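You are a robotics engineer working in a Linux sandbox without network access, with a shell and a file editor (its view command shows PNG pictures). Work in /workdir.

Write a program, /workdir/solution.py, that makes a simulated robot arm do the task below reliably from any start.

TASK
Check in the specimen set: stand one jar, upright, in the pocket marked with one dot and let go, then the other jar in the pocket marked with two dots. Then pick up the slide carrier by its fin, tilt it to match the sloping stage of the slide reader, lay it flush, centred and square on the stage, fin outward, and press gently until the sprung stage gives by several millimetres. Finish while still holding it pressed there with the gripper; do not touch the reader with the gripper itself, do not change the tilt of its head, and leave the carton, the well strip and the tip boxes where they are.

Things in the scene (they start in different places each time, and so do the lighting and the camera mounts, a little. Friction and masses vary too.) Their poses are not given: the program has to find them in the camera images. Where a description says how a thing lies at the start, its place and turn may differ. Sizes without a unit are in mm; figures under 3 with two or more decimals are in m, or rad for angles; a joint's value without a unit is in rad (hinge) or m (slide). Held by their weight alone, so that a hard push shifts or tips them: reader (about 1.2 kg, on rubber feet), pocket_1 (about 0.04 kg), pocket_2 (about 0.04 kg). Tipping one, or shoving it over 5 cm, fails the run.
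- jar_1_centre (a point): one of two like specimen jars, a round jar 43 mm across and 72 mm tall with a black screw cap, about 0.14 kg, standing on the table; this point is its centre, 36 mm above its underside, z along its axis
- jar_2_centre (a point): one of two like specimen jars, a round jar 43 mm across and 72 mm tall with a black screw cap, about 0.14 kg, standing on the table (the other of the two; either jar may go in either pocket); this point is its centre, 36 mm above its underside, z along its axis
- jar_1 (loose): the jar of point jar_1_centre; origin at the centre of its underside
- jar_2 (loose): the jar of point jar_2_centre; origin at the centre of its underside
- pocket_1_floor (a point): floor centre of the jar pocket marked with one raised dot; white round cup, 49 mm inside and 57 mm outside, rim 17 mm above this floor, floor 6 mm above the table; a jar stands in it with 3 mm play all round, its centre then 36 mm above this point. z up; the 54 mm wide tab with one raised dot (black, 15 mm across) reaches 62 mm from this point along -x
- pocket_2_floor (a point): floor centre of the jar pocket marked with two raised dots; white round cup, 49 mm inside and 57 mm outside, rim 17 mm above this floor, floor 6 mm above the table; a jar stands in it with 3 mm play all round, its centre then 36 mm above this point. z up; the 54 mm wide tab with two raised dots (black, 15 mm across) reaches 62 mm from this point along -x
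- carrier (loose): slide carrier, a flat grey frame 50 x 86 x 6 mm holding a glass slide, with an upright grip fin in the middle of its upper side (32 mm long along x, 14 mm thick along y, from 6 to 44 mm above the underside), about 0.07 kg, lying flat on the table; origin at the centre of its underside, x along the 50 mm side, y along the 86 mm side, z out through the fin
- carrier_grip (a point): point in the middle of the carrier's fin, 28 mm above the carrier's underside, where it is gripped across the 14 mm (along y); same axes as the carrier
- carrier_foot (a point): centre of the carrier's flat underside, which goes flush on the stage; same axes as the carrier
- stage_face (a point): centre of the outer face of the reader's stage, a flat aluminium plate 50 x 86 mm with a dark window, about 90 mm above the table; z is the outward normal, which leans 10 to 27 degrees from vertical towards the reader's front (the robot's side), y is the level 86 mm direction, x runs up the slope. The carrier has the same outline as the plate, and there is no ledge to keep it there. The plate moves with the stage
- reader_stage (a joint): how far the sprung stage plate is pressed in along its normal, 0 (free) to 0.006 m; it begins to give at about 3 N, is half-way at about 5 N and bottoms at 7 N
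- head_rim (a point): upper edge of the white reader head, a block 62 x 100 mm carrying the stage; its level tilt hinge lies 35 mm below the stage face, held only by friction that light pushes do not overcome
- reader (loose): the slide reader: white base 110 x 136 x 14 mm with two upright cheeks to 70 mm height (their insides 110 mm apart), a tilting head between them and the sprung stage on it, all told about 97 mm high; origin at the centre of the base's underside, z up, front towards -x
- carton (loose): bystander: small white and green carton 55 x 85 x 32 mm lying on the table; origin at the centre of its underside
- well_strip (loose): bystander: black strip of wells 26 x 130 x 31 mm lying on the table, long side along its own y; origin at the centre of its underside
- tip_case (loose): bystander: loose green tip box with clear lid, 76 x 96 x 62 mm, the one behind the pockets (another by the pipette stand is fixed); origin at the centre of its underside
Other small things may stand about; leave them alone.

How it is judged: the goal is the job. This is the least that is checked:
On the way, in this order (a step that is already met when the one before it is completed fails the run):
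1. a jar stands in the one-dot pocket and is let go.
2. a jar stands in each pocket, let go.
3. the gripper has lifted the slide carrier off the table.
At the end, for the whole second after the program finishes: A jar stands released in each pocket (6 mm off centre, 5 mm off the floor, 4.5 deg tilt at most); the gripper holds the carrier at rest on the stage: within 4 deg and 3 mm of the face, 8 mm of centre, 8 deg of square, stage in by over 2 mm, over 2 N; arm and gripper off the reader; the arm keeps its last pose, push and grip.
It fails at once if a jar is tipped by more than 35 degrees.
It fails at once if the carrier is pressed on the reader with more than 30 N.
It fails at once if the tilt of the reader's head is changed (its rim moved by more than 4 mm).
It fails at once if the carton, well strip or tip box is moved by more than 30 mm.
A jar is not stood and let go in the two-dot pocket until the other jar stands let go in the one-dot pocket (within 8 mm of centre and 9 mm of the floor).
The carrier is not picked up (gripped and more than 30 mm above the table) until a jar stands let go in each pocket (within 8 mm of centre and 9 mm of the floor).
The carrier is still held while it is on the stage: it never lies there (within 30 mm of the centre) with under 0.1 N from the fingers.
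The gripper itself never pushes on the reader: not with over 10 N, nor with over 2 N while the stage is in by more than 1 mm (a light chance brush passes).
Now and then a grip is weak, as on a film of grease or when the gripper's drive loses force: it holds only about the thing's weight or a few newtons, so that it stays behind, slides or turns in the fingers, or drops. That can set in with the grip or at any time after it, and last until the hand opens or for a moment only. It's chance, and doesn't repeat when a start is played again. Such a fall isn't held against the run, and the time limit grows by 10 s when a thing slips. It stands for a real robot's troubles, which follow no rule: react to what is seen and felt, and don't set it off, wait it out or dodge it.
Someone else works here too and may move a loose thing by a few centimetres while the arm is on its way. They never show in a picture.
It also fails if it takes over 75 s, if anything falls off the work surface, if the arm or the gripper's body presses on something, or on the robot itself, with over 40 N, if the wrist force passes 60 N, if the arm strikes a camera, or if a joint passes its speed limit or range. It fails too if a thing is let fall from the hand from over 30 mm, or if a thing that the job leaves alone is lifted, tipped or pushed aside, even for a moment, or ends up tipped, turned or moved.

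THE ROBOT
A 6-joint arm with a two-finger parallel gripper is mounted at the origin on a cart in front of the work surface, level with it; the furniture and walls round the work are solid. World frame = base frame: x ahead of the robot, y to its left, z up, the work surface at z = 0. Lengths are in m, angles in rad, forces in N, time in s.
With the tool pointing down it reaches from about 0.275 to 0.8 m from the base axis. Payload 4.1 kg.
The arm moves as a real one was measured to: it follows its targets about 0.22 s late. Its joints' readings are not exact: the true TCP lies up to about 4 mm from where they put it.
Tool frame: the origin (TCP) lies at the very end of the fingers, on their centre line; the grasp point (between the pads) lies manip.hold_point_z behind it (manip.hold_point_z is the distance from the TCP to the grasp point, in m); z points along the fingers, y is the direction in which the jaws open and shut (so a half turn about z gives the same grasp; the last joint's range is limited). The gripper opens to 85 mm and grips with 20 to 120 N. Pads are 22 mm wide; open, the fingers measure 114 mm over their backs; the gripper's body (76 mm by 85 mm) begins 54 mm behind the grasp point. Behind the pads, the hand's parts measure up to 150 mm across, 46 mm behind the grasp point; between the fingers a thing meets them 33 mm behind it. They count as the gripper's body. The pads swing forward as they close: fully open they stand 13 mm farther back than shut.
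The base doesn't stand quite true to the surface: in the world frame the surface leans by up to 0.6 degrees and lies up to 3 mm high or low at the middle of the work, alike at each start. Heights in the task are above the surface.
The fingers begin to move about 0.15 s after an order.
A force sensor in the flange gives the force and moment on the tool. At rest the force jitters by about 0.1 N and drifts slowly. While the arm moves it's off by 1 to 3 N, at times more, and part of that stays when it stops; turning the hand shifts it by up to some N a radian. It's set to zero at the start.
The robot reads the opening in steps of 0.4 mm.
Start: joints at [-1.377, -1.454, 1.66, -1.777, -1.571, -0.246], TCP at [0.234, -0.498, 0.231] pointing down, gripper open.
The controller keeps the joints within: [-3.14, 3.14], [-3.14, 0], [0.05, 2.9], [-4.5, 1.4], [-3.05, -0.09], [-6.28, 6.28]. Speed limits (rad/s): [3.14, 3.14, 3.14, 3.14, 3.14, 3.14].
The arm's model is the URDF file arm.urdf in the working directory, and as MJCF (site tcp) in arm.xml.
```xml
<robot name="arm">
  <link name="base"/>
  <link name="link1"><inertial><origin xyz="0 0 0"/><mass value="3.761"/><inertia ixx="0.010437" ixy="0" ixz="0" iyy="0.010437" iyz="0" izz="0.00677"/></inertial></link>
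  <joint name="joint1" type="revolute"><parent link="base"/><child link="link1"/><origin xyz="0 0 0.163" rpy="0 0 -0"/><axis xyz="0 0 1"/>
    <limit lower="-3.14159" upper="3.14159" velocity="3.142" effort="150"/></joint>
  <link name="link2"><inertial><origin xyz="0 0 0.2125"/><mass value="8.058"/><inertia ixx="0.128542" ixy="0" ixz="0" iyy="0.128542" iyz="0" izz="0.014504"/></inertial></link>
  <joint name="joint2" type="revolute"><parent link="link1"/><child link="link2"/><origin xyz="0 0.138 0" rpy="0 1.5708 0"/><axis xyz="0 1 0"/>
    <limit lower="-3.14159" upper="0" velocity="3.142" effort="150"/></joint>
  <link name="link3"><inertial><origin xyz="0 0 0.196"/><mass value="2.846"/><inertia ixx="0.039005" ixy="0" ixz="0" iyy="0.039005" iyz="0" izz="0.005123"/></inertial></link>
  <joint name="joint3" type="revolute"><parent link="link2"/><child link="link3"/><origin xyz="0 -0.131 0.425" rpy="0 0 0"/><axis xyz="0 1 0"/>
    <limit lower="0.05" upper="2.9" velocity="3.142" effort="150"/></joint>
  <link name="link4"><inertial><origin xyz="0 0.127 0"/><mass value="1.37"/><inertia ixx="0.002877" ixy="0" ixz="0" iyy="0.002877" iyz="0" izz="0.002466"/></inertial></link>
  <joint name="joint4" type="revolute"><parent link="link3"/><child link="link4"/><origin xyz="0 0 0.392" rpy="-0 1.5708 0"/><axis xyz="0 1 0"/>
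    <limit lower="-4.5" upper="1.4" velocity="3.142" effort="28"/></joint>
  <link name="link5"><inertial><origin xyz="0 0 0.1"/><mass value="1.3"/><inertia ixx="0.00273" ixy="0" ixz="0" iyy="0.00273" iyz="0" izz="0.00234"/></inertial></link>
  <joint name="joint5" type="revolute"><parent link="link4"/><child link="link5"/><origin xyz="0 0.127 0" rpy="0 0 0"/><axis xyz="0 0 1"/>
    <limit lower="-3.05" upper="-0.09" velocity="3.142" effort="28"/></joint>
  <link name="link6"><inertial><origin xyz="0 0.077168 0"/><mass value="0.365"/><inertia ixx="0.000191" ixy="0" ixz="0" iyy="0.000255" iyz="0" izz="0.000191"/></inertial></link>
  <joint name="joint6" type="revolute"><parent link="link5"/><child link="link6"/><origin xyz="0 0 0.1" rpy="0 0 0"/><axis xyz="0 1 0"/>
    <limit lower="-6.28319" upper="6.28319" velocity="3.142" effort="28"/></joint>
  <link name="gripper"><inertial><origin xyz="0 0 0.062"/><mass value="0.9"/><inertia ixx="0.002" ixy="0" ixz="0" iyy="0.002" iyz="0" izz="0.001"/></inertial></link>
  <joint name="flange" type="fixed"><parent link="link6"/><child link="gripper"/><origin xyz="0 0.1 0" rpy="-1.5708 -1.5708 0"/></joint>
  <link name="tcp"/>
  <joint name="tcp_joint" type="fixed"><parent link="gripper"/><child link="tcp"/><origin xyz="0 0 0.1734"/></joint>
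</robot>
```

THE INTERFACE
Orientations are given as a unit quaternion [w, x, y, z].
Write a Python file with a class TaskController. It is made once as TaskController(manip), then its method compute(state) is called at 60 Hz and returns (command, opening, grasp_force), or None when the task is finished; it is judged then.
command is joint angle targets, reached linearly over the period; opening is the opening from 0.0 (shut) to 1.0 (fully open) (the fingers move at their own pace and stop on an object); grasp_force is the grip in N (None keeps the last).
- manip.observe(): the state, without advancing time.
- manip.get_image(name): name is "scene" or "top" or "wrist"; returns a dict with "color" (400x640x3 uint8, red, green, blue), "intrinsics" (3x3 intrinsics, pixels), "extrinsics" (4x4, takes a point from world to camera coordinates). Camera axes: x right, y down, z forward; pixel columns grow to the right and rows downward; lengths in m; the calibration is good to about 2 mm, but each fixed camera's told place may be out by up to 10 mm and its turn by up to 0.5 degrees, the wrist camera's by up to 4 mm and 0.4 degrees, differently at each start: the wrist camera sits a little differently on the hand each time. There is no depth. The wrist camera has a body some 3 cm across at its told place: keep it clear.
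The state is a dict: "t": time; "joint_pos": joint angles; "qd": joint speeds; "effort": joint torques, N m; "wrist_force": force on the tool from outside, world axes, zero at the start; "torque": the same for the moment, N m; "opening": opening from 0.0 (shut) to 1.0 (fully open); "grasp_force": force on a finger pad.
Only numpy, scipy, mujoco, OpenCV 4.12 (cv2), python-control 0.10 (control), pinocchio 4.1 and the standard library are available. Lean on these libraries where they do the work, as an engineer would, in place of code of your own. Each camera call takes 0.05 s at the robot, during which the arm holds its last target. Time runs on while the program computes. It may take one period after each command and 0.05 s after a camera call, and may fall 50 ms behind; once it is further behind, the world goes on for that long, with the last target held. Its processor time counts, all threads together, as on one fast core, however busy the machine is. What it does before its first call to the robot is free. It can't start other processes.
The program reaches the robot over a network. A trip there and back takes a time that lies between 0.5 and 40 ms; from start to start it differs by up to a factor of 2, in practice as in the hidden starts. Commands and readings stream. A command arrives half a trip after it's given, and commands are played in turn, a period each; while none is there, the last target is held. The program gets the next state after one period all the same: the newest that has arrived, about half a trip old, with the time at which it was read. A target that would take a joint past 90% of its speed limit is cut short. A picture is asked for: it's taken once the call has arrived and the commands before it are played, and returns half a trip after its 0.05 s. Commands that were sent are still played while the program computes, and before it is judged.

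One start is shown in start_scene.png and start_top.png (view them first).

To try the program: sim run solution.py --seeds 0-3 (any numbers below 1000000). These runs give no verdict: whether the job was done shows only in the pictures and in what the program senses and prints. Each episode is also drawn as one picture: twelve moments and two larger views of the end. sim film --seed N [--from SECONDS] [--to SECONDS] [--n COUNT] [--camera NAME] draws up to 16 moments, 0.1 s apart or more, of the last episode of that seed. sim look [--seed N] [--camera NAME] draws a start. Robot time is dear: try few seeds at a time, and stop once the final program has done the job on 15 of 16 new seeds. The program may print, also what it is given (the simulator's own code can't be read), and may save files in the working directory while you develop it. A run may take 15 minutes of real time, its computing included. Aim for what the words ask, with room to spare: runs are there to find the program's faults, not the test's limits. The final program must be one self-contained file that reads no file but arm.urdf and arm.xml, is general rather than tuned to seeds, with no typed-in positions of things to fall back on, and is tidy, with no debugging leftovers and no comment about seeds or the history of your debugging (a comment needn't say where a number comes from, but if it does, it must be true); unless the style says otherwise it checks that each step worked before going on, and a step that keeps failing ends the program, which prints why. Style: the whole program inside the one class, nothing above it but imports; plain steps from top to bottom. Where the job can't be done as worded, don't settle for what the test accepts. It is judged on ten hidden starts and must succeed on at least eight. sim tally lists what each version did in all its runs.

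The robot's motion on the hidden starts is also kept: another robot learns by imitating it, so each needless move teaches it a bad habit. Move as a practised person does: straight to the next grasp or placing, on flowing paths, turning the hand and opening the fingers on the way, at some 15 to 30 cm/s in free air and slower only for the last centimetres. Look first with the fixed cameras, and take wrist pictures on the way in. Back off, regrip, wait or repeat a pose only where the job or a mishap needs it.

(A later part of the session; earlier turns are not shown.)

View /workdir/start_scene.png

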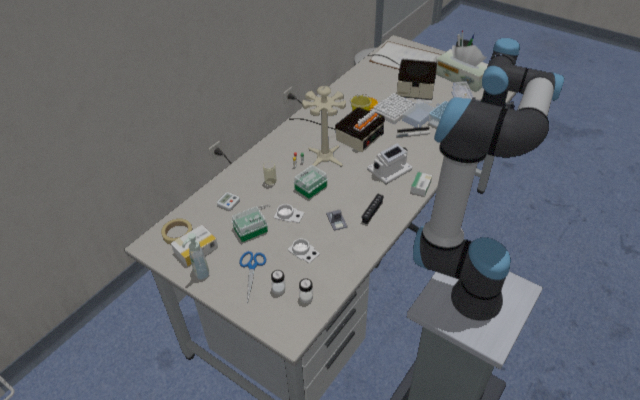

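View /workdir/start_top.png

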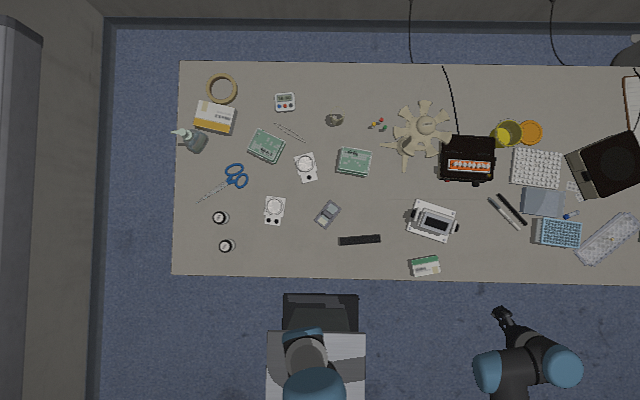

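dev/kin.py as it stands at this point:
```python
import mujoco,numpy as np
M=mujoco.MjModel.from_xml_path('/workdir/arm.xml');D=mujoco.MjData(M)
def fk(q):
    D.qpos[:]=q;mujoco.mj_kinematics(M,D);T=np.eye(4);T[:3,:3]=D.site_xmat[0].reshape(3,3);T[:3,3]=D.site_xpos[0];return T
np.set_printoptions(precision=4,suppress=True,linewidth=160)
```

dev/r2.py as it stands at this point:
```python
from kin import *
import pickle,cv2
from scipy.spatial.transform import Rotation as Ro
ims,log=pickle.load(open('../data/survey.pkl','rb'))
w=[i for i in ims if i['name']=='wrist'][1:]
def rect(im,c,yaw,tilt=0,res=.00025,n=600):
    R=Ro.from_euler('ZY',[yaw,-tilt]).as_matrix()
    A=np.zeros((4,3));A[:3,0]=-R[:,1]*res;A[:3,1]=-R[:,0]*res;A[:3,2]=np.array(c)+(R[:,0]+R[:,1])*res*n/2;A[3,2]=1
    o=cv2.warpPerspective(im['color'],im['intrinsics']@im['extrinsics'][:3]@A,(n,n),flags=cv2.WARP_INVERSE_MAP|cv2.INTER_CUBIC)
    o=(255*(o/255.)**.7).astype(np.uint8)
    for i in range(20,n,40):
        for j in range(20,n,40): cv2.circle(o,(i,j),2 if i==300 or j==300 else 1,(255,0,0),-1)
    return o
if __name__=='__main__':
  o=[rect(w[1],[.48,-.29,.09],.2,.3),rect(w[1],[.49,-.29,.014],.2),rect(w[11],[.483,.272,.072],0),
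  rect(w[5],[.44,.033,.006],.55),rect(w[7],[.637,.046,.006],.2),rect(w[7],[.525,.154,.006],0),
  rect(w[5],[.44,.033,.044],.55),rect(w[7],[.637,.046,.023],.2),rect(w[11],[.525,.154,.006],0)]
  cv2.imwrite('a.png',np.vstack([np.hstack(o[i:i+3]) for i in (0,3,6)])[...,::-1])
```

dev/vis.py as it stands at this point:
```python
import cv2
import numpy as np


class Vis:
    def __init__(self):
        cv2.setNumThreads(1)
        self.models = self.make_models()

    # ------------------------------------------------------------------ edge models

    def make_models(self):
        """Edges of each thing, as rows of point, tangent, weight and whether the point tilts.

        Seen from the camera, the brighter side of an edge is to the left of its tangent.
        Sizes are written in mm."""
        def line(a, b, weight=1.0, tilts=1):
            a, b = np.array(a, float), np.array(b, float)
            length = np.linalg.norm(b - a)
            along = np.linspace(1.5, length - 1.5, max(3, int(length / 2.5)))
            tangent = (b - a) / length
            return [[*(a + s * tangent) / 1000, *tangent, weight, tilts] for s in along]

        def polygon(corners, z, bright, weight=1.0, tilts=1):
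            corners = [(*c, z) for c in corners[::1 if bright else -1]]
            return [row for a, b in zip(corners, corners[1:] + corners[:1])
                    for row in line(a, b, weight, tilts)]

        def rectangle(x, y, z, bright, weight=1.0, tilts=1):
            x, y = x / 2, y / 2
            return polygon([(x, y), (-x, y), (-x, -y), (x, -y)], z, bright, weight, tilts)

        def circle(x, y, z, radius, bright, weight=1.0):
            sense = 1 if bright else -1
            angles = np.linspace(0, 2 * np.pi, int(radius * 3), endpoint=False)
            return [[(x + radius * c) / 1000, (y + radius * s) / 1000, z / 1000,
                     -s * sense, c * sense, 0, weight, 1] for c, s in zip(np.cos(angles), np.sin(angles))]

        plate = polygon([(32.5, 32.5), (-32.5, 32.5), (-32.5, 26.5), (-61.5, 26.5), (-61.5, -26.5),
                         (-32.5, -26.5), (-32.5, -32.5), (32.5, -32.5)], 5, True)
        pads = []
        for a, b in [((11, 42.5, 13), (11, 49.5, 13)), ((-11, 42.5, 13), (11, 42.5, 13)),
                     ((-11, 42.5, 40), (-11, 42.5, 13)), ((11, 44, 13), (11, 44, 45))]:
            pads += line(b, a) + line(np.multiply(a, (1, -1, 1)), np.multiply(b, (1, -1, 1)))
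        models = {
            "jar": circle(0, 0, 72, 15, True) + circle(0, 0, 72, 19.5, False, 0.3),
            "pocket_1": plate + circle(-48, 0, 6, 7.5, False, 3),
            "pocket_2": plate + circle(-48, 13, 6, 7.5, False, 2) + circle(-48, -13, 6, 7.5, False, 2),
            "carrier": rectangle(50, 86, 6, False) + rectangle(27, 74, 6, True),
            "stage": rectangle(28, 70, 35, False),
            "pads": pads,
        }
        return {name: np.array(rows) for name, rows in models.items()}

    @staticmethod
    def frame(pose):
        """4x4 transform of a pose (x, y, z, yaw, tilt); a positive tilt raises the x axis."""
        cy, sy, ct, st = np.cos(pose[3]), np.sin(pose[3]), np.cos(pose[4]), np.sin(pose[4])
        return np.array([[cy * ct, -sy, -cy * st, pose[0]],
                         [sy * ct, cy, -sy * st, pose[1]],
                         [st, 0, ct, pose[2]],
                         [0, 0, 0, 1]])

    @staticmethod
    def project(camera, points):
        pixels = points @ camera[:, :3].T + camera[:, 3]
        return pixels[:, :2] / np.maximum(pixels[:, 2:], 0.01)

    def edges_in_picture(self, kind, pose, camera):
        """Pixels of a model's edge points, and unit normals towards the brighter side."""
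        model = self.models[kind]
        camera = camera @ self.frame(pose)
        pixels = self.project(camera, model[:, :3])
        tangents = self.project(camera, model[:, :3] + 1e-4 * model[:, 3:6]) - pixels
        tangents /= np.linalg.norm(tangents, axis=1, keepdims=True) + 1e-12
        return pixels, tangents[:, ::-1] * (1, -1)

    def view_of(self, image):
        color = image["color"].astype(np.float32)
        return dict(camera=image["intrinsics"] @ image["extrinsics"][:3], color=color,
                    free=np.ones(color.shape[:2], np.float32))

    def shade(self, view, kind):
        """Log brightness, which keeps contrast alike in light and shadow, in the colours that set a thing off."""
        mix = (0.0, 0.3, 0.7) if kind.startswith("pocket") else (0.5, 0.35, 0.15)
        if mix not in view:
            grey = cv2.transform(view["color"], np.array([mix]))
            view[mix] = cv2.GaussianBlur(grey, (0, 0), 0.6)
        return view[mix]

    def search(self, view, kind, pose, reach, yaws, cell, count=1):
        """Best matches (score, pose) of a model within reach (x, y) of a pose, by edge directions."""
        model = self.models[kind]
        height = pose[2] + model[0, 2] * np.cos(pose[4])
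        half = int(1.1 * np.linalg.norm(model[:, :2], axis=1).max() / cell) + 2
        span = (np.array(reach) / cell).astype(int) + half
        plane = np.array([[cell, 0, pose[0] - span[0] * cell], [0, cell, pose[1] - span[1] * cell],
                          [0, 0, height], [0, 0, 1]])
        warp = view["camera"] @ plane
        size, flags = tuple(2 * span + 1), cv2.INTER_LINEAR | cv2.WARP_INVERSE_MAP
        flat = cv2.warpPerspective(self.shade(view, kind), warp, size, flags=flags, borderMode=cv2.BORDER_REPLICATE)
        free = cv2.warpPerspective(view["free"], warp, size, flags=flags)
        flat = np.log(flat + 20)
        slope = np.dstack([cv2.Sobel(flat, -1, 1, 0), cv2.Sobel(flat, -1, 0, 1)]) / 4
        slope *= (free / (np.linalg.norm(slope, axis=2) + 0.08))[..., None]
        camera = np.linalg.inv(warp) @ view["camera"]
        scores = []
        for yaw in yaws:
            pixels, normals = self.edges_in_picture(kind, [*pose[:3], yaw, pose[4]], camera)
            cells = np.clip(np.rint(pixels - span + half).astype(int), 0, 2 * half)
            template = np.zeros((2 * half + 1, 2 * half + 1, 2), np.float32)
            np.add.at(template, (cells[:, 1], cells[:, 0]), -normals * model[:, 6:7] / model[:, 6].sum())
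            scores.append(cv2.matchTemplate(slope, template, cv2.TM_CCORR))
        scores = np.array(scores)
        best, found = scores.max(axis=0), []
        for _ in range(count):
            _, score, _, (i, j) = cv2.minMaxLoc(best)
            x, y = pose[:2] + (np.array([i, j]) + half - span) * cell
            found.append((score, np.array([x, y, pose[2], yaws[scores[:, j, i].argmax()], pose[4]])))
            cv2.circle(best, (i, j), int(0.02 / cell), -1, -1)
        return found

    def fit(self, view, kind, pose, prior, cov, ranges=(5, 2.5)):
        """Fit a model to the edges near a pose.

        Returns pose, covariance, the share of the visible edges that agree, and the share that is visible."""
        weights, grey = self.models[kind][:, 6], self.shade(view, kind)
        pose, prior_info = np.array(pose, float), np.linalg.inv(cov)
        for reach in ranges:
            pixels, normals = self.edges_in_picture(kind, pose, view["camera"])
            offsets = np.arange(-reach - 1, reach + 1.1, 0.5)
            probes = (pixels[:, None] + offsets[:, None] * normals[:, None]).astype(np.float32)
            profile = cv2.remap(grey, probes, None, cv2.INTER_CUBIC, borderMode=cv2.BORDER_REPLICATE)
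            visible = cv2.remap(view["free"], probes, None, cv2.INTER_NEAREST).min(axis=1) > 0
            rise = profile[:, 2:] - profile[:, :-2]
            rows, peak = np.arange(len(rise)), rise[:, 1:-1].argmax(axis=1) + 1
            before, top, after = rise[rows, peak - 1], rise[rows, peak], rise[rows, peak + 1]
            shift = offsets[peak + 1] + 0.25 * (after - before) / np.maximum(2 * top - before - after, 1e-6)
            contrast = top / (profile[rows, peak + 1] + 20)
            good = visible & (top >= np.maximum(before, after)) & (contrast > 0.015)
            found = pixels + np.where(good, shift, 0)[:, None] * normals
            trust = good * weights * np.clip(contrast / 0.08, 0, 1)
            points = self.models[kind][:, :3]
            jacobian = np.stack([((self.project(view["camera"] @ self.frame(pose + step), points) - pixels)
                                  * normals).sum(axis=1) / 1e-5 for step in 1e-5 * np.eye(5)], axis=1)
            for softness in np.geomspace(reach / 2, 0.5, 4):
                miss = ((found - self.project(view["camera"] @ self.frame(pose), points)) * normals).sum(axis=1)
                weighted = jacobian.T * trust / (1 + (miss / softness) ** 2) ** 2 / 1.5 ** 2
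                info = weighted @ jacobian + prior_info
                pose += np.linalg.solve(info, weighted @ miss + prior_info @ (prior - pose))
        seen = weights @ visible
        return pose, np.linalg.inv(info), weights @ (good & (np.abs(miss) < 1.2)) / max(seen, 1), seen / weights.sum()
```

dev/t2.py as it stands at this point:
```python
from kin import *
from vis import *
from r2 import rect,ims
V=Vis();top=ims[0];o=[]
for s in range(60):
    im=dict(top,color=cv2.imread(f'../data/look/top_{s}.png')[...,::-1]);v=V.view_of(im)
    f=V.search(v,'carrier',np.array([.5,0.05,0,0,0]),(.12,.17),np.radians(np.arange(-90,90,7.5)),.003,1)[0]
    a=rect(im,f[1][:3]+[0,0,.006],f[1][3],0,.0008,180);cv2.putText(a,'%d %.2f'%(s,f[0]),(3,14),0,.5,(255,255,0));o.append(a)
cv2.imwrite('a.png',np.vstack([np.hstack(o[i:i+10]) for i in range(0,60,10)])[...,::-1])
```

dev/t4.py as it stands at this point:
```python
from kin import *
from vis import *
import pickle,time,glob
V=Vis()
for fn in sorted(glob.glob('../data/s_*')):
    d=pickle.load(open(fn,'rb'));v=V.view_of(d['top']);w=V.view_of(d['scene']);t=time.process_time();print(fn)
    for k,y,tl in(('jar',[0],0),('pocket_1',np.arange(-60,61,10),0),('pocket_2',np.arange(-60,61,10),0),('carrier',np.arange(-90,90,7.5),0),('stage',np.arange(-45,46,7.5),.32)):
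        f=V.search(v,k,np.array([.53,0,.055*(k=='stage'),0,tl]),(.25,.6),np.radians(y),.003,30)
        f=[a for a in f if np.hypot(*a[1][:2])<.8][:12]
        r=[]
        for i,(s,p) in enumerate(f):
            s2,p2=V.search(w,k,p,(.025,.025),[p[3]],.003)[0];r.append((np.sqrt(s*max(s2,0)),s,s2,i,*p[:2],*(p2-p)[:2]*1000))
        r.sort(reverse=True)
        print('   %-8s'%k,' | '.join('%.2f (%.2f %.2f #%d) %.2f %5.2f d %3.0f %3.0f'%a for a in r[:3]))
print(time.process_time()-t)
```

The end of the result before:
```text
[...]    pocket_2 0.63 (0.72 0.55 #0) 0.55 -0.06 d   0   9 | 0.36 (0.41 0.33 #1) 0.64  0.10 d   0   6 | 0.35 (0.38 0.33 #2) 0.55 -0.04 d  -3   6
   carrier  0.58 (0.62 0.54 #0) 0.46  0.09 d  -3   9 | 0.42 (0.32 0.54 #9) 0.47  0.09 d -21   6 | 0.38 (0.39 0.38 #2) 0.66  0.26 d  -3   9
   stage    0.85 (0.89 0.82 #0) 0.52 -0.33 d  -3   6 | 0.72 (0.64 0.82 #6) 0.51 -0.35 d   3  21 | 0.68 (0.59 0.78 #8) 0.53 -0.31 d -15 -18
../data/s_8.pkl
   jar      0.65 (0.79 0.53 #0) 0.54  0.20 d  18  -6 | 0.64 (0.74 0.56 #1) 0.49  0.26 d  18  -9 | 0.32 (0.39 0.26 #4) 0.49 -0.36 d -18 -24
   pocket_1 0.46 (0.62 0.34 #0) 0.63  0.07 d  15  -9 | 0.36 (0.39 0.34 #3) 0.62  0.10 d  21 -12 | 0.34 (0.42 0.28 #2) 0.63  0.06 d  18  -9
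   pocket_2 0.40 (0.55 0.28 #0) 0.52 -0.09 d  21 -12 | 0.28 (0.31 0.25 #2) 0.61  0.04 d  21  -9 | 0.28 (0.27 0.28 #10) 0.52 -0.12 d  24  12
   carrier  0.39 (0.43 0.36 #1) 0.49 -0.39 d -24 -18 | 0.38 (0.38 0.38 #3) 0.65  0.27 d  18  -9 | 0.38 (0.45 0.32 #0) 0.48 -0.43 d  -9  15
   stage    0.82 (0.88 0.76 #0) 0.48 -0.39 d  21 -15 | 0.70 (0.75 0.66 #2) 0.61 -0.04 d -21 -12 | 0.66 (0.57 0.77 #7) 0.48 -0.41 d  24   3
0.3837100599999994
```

```bash
cd /workdir/dev; python - <<'E'
s=open('vis.py').read()
s=s.replace("yaws, cell, count=1):","yaws, cell, count=1, bare=0.0):")
s=s.replace("""        scores = []
""","""        busy, scores = np.linalg.norm(slope, axis=2), []
""")
s=s.replace("""            scores.append(cv2.matchTemplate(slope, template, cv2.TM_CCORR))
""","""            scores.append(cv2.matchTemplate(slope, template, cv2.TM_CCORR))
            if bare:
                outside = cv2.fillConvexPoly(np.ones(template.shape[:2], np.uint8), cv2.convexHull(cells.astype(np.int32)), 0)
                gap = cv2.distanceTransform(outside, cv2.DIST_L2, 5) * cell
                ring = ((gap > 0.007) & (gap < 0.016)).astype(np.float32)
                scores[-1] -= bare * cv2.matchTemplate(busy, ring / ring.sum(), cv2.TM_CCORR)
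""")
s=s.replace("half = int(1.1 * np.linalg.norm(model[:, :2], axis=1).max() / cell) + 2","half = int((np.linalg.norm(model[:, :2], axis=1).max() + 0.012) / cell)")
s=s.replace("rectangle(50, 86, 6, False) + rectangle(27, 74, 6, True)","""rectangle(50, 86, 6, False) + polygon([(13.5, 37), (-13.5, 37), (-13.5, 10), (13.5, 10)], 6, True)
            + polygon([(13.5, -10), (-13.5, -10), (-13.5, -37), (13.5, -37)], 6, True)""")
s=s.replace("""[((11, 42.5, 13), (11, 49.5, 13)), ((-11, 42.5, 13), (11, 42.5, 13)),
                     ((-11, 42.5, 40), (-11, 42.5, 13)), ((11, 44, 13), (11, 44, 45))]""","""[((9.1, 42, 16.3), (9.1, 47, 16.3)), ((-11.7, 42.4, 16.3), (9.1, 42.4, 16.3)),
                     ((-11.7, 42.8, 40), (-11.7, 42.4, 16.3)), ((9.1, 44.7, 16.3), (9.1, 44.7, 45))]""")
open('vis.py','w').write(s)
E
cat > t5.py <<'E'
from kin import *
from vis import *
import pickle,time,glob,sys
V=Vis();top=pickle.load(open('../data/s_0.pkl','rb'))['top']
for bare in(.5,1):
  R={}
  for s in range(60):
    v=V.view_of(dict(top,color=cv2.imread(f'../data/look/top_{s}.png')[...,::-1]))
    for k,y in(('pocket_1',np.arange(-60,61,7.5)),('pocket_2',np.arange(-60,61,7.5)),('carrier',np.arange(-90,90,7.5))):
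        f=V.search(v,k,np.array([.53,0,0,0,0]),(.25,.6),np.radians(y),.003,10,bare)
        b=[a for a in f if np.linalg.norm(a[1][:2]-f[0][1][:2])>.05][0]
        R.setdefault(k,[]).append((f[0][0]-b[0],f[0][0],s,*f[0][1][:2],*b[1][:2]))
  for k in R: print(bare,k,min(r[1] for r in R[k]));print(np.array(sorted(R[k]))[:5])
E
python t5.py
```

```text
0.5 pocket_1 0.3892647922039032
[[ 0.096   0.3893 24.      0.638   0.201   0.554   0.09  ]
 [ 0.1167  0.4029 32.      0.518   0.3     0.569   0.18  ]
 [ 0.1349  0.5291 51.      0.587   0.126   0.533  -0.039 ]
 [ 0.137   0.549   9.      0.575   0.192   0.56   -0.033 ]
 [ 0.1411  0.5758 54.      0.59   -0.006   0.524   0.111 ]]
0.5 pocket_2 0.4083401560783386
[[ 0.2193  0.4083 32.      0.566   0.174   0.518   0.318 ]
 [ 0.2372  0.5186 22.      0.647   0.207   0.593   0.03  ]
 [ 0.2588  0.4502 24.      0.554   0.09    0.641   0.189 ]
 [ 0.2701  0.5068 15.      0.596   0.192   0.572   0.    ]
 [ 0.271   0.502   6.      0.722   0.105   0.599   0.003 ]]
0.5 carrier 0.3424917757511139
[[ 0.0041  0.3425  8.      0.461   0.141   0.596  -0.561 ]
 [ 0.0047  0.3661 24.      0.53   -0.069   0.596  -0.591 ]
 [ 0.0126  0.3536 40.      0.566  -0.6     0.413   0.147 ]
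 [ 0.0212  0.3567 47.      0.611  -0.6     0.668   0.276 ]
 [ 0.0235  0.3442 43.      0.605  -0.573   0.671   0.285 ]]
1 pocket_1 0.3219364881515503
[[ 0.0765  0.3219 24.      0.638   0.201   0.554   0.09  ]
 [ 0.1244  0.4771 20.      0.542  -0.039   0.593   0.084 ]
 [ 0.1395  0.3722 32.      0.518   0.3     0.566   0.171 ]
 [ 0.1448  0.4892 57.      0.617   0.069   0.512   0.267 ]
 [ 0.1464  0.4872 16.      0.671   0.093   0.539   0.258 ]]
1 pocket_2 0.3755766451358795
[[ 0.2052  0.4351 22.      0.647   0.207   0.593   0.036 ]
 [ 0.2439  0.5422 48.      0.521   0.015   0.569   0.171 ]
 [ 0.2562  0.5443 30.      0.617  -0.027   0.557   0.246 ]
 [ 0.2589  0.4978 50.      0.608   0.111   0.479  -0.081 ]
 [ 0.2592  0.3756 32.      0.566   0.171   0.518   0.3   ]]
1 carrier 0.2547426223754883
[[ 0.0043  0.2547  3.      0.542   0.129   0.599  -0.582 ]
 [ 0.0086  0.2879 43.      0.56    0.249   0.461   0.057 ]
 [ 0.0312  0.2954 47.      0.452   0.015   0.614  -0.594 ]
 [ 0.038   0.3091 40.      0.413   0.147   0.566  -0.6   ]
 [ 0.0569  0.3128  8.      0.461   0.141   0.479   0.27  ]]
```

```bash
cd /workdir/dev; cat > t4.py <<'E'
from kin import *
from vis import *
import pickle,time,glob
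V=Vis()
for fn in sorted(glob.glob('../data/s_*')):
    d=pickle.load(open(fn,'rb'));v=V.view_of(d['top']);w=V.view_of(d['scene']);t=time.process_time()
    J=V.search(v,'jar',np.array([.53,0,0,0,0]),(.25,.6),[0],.003,2)
    sh=np.mean([V.search(w,'jar',p,(.035,.035),[0],.003)[0][1]-p for s,p in J],0)
    f=V.search(v,'carrier',np.array([.53,0,0,0,0]),(.25,.6),np.radians(np.arange(-90,90,7.5)),.003,20,.8)
    r=[]
    for i,(s,p) in enumerate(f):
        s2,p2=V.search(w,'carrier',p+sh,(.01,.01),p[3]+np.array([-.07,0,.07]),.003,1,.8)[0];r.append((s+s2,s,s2,i,*p[:2]))
    r.sort(reverse=True)
    print(fn[8:],' | '.join('%.2f (%.2f %.2f #%d) %.2f %5.2f'%a for a in r[:3]),'%.2f'%(time.process_time()-t))
E
python t4.py
cat > t6.py <<'E'
from r2 import *
from vis import *
import time
V=Vis();wr=ims[2];F=np.diag([1,-1,-1,1]);HC=wr['extrinsics']@fk(wr['q0'])@F
p=V.fit(V.view_of(dict(wr,extrinsics=HC)),'pads',np.zeros(5),np.zeros(5),np.diag([.003,.003,.003,1e-5,1e-5])**2,(14,6,2.5));print(p[0],p[2])
C=HC@V.frame(p[0])@np.linalg.inv(HC)
T=[('jar',[.506,.36,0,0,0]),('jar',[.483,.278,0,0,0]),('pocket_1',[.637,.046,0,.2,0]),('pocket_2',[.525,.154,0,0,0]),('carrier',[.44,.033,0,.52,0]),('stage',[.49,-.29,.055,.2,.32])]
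o=[]
for k,p0 in T:
  print(k);p0=np.array(p0)
  for i,im in enumerate(w):
    v=V.view_of(dict(im,extrinsics=C@im['extrinsics']));t=time.process_time()
    s,p=V.search(v,k,p0,(.055,.055),p0[3]+np.radians(np.arange(-18,19,6) if k!='jar' else [0]),.0015)[0]
    p,cov,a,vi=V.fit(v,k,p,p,np.diag([.01,.01,.005,.1 if k!='jar' else 1e-4,.15 if k=='stage' else 1e-4])**2,(6,3,2))
    if s>.25 and vi>.7:
        print(i,'%.2f %.2f %.2f'%(s,a,vi),p[:3]*1000,np.degrees(p[3:]),'sd',np.sqrt(np.diag(cov))[[0,2,4]]*[1000,1000,57],'%.3f'%(time.process_time()-t))
        if k[0] in'pc':
            u=V.edges_in_picture(k,p,v['camera'])[0];c=u.mean(0);sc=300/np.ptp(u,axis=0).max()
            A=np.array([[sc,0,190-sc*c[0]],[0,sc,190-sc*c[1]]]);a=cv2.warpAffine(im['color'],A,(380,380),flags=cv2.INTER_CUBIC)
            for x in u: cv2.circle(a,tuple(np.rint(A@[*x,1]).astype(int)),1,(255,0,0),-1)
            o.append(a)
o+=[o[0]*0]*5
cv2.imwrite('a.png',np.vstack([np.hstack(o[i:i+5]) for i in range(0,len(o)-5,5)])[...,::-1])
E
python t6.py
```

View /workdir/dev/a.png

```text
s_0.pkl 0.97 (0.61 0.36 #0) 0.44  0.04 | 0.54 (0.29 0.25 #2) 0.66  0.27 | 0.36 (0.29 0.07 #1) 0.57 -0.59 0.33
s_1.pkl 1.11 (0.59 0.52 #0) 0.43  0.12 | 0.53 (0.27 0.27 #4) 0.65  0.28 | 0.49 (0.32 0.18 #1) 0.56 -0.58 0.21
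s_15.pkl 0.88 (0.39 0.49 #0) 0.57  0.09 | 0.55 (0.28 0.26 #2) 0.65  0.28 | 0.54 (0.15 0.39 #15) 0.44  0.31 0.20
s_19.pkl 0.94 (0.47 0.47 #0) 0.42 -0.10 | 0.50 (0.27 0.23 #2) 0.66  0.28 | 0.48 (0.28 0.20 #1) 0.58 -0.58 0.20
s_20.pkl 0.96 (0.53 0.43 #0) 0.44  0.06 | 0.46 (0.23 0.24 #3) 0.65  0.27 | 0.37 (0.27 0.10 #1) 0.58 -0.60 0.21
s_24.pkl 0.61 (0.36 0.26 #0) 0.50 -0.06 | 0.46 (0.31 0.15 #1) 0.57 -0.57 | 0.45 (0.21 0.24 #5) 0.64  0.29 0.21
s_3.pkl 0.67 (0.28 0.40 #1) 0.52  0.11 | 0.53 (0.27 0.26 #2) 0.65  0.26 | 0.45 (0.30 0.14 #0) 0.58 -0.60 0.20
s_31.pkl 0.81 (0.39 0.42 #0) 0.48 -0.06 | 0.57 (0.29 0.28 #4) 0.67  0.28 | 0.48 (0.30 0.18 #3) 0.46  0.23 0.20
s_32.pkl 0.96 (0.47 0.49 #0) 0.43  0.02 | 0.54 (0.27 0.27 #3) 0.66  0.29 | 0.50 (0.30 0.20 #1) 0.39  0.26 0.20
s_40.pkl 0.86 (0.35 0.50 #0) 0.39  0.14 | 0.55 (0.26 0.29 #2) 0.64  0.26 | 0.48 (0.28 0.20 #1) 0.56 -0.60 0.20
s_43.pkl 0.74 (0.28 0.47 #3) 0.44  0.05 | 0.53 (0.27 0.27 #5) 0.65  0.28 | 0.35 (0.31 0.04 #0) 0.53  0.24 0.20
s_47.pkl 0.79 (0.35 0.44 #0) 0.44  0.02 | 0.56 (0.28 0.28 #2) 0.66  0.28 | 0.45 (0.29 0.16 #1) 0.58 -0.58 0.20
s_52.pkl 0.95 (0.53 0.42 #0) 0.46  0.09 | 0.43 (0.22 0.21 #3) 0.66  0.26 | 0.38 (0.21 0.18 #4) 0.44  0.07 0.19
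s_8.pkl 0.75 (0.32 0.43 #0) 0.46  0.12 | 0.54 (0.29 0.25 #2) 0.66  0.27 | 0.44 (0.29 0.15 #1) 0.57 -0.60 0.20
[-0.0014 -0.0015  0.0002  0.      0.    ] 0.9516129032258065
jar
8 0.75 0.84 1.00 [491.1085 361.1749  -0.5446] [0. 0.] sd [0.9254 2.5468 0.0057] 0.004
9 0.76 0.88 1.00 [491.7386 359.823   -0.2631] [0. 0.] sd [0.8402 2.4554 0.0057] 0.004
10 0.77 0.88 1.00 [492.2726 358.5982  -0.0024] [0. 0.] sd [0.7233 2.2641 0.0057] 0.004
11 0.76 0.81 1.00 [492.2411 358.9349   1.5992] [-0. -0.] sd [0.5949 1.3603 0.0057] 0.004
jar
7 0.49 0.29 1.00 [505.9316 244.9216   1.2843] [-0. -0.] sd [1.8222 2.6305 0.0057] 0.004
8 0.77 0.89 1.00 [470.3052 278.0152   0.7063] [-0. -0.] sd [1.1946 2.7073 0.0057] 0.004
9 0.79 0.92 1.00 [470.9071 276.8933   1.0497] [-0. -0.] sd [1.0815 2.5355 0.0057] 0.004
10 0.83 0.94 1.00 [471.2707 275.7696   0.9047] [-0. -0.] sd [0.9931 2.4181 0.0057] 0.004
11 0.80 0.92 1.00 [471.3335 275.7915   2.4768] [-0. -0.] sd [0.8499 1.5321 0.0057] 0.004
pocket_1
6 0.76 0.94 1.00 [628.9984  50.2009   3.1615] [11.5158 -0.    ] sd [0.5284 1.1045 0.0057] 0.017
7 0.68 0.78 1.00 [631.5692  49.0278   2.8116] [12.3165 -0.    ] sd [0.1357 0.6515 0.0057] 0.017
8 0.66 0.92 1.00 [631.5797  48.5329   0.6185] [12.3818 -0.    ] sd [0.1949 1.1763 0.0057] 0.017
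9 0.69 0.79 1.00 [632.154   47.4205   0.2141] [12.3549 -0.    ] sd [0.2151 1.1882 0.0057] 0.018
10 0.65 0.87 0.83 [632.4403  48.0922   1.058 ] [13.5096 -0.    ] sd [0.2535 1.4593 0.0057] 0.017
pocket_2
3 0.61 0.98 0.79 [512.4698 159.1556   3.9013] [-1.8985 -0.    ] sd [0.3823 1.6704 0.0057] 0.018
4 0.60 0.91 0.76 [512.5325 159.2516   4.0587] [-1.9305 -0.    ] sd [0.3732 1.4493 0.0057] 0.018
5 0.56 0.74 0.73 [512.6127 159.934    3.457 ] [-1.9075 -0.    ] sd [0.4113 1.4205 0.0057] 0.018
7 0.73 0.92 1.00 [512.9001 158.6079   6.2125] [-1.5284  0.    ] sd [0.4466 0.7022 0.0057] 0.017
8 0.70 0.94 1.00 [511.8988 158.2565   2.8055] [-1.2833  0.    ] sd [0.42   1.2666 0.0057] 0.018
9 0.70 0.93 1.00 [512.1583 158.0501   2.4565] [-0.8125 -0.    ] sd [0.3552 1.2315 0.0057] 0.019
10 0.67 0.84 1.00 [512.5944 157.4355   2.3934] [-0.6658 -0.    ] sd [0.3182 1.2514 0.0057] 0.018
11 0.68 0.76 1.00 [513.1637 157.7371   4.0772] [-0.4061 -0.    ] sd [0.2994 0.8293 0.0057] 0.018
carrier
2 0.52 0.58 1.00 [431.1464  32.1723   7.3306] [31.8318  0.    ] sd [0.4343 1.693  0.0057] 0.015
3 0.66 0.88 1.00 [432.0231  34.4864   6.0034] [31.6406 -0.    ] sd [0.3839 1.1921 0.0057] 0.015
4 0.63 0.86 1.00 [432.3207  34.5857   5.7733] [31.8245 -0.    ] sd [0.3291 0.9162 0.0057] 0.015
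5 0.62 0.76 1.00 [432.732   34.5948   5.5504] [31.8942 -0.    ] sd [0.2751 0.6671 0.0057] 0.015
6 0.38 0.59 0.72 [431.6011  35.5555   4.159 ] [32.1338 -0.    ] sd [2.8339 2.9697 0.0057] 0.015
7 0.29 0.56 1.00 [430.5727  30.9859  -2.0179] [31.9518  0.    ] sd [1.0483 1.4531 0.0057] 0.015
8 0.61 0.79 1.00 [433.4216  35.2338   5.6157] [31.7195 -0.    ] sd [0.781  1.6202 0.0057] 0.015
9 0.57 0.71 1.00 [434.2115  35.8166   6.007 ] [31.7672 -0.    ] sd [0.734  1.5606 0.0057] 0.015
10 0.56 0.63 1.00 [434.9522  36.8839   7.0566] [31.8713 -0.    ] sd [0.7249 1.6519 0.0057] 0.015
11 0.50 0.43 0.94 [434.1216  35.2141   3.3089] [32.111 -0.   ] sd [0.7095 1.3223 0.0057] 0.015
stage
0 0.91 1.00 1.00 [ 485.7542 -284.0601   58.9569] [13.1775 15.8209] sd [1.5171 2.412  2.6301] 0.013
1 0.92 1.00 1.00 [ 485.6866 -284.4828   60.2513] [13.216  15.0819] sd [1.1118 1.5388 1.8475] 0.013
2 0.89 1.00 1.00 [ 485.5961 -285.758    59.4212] [13.2135 14.3584] sd [0.894  1.7566 1.329 ] 0.014
```

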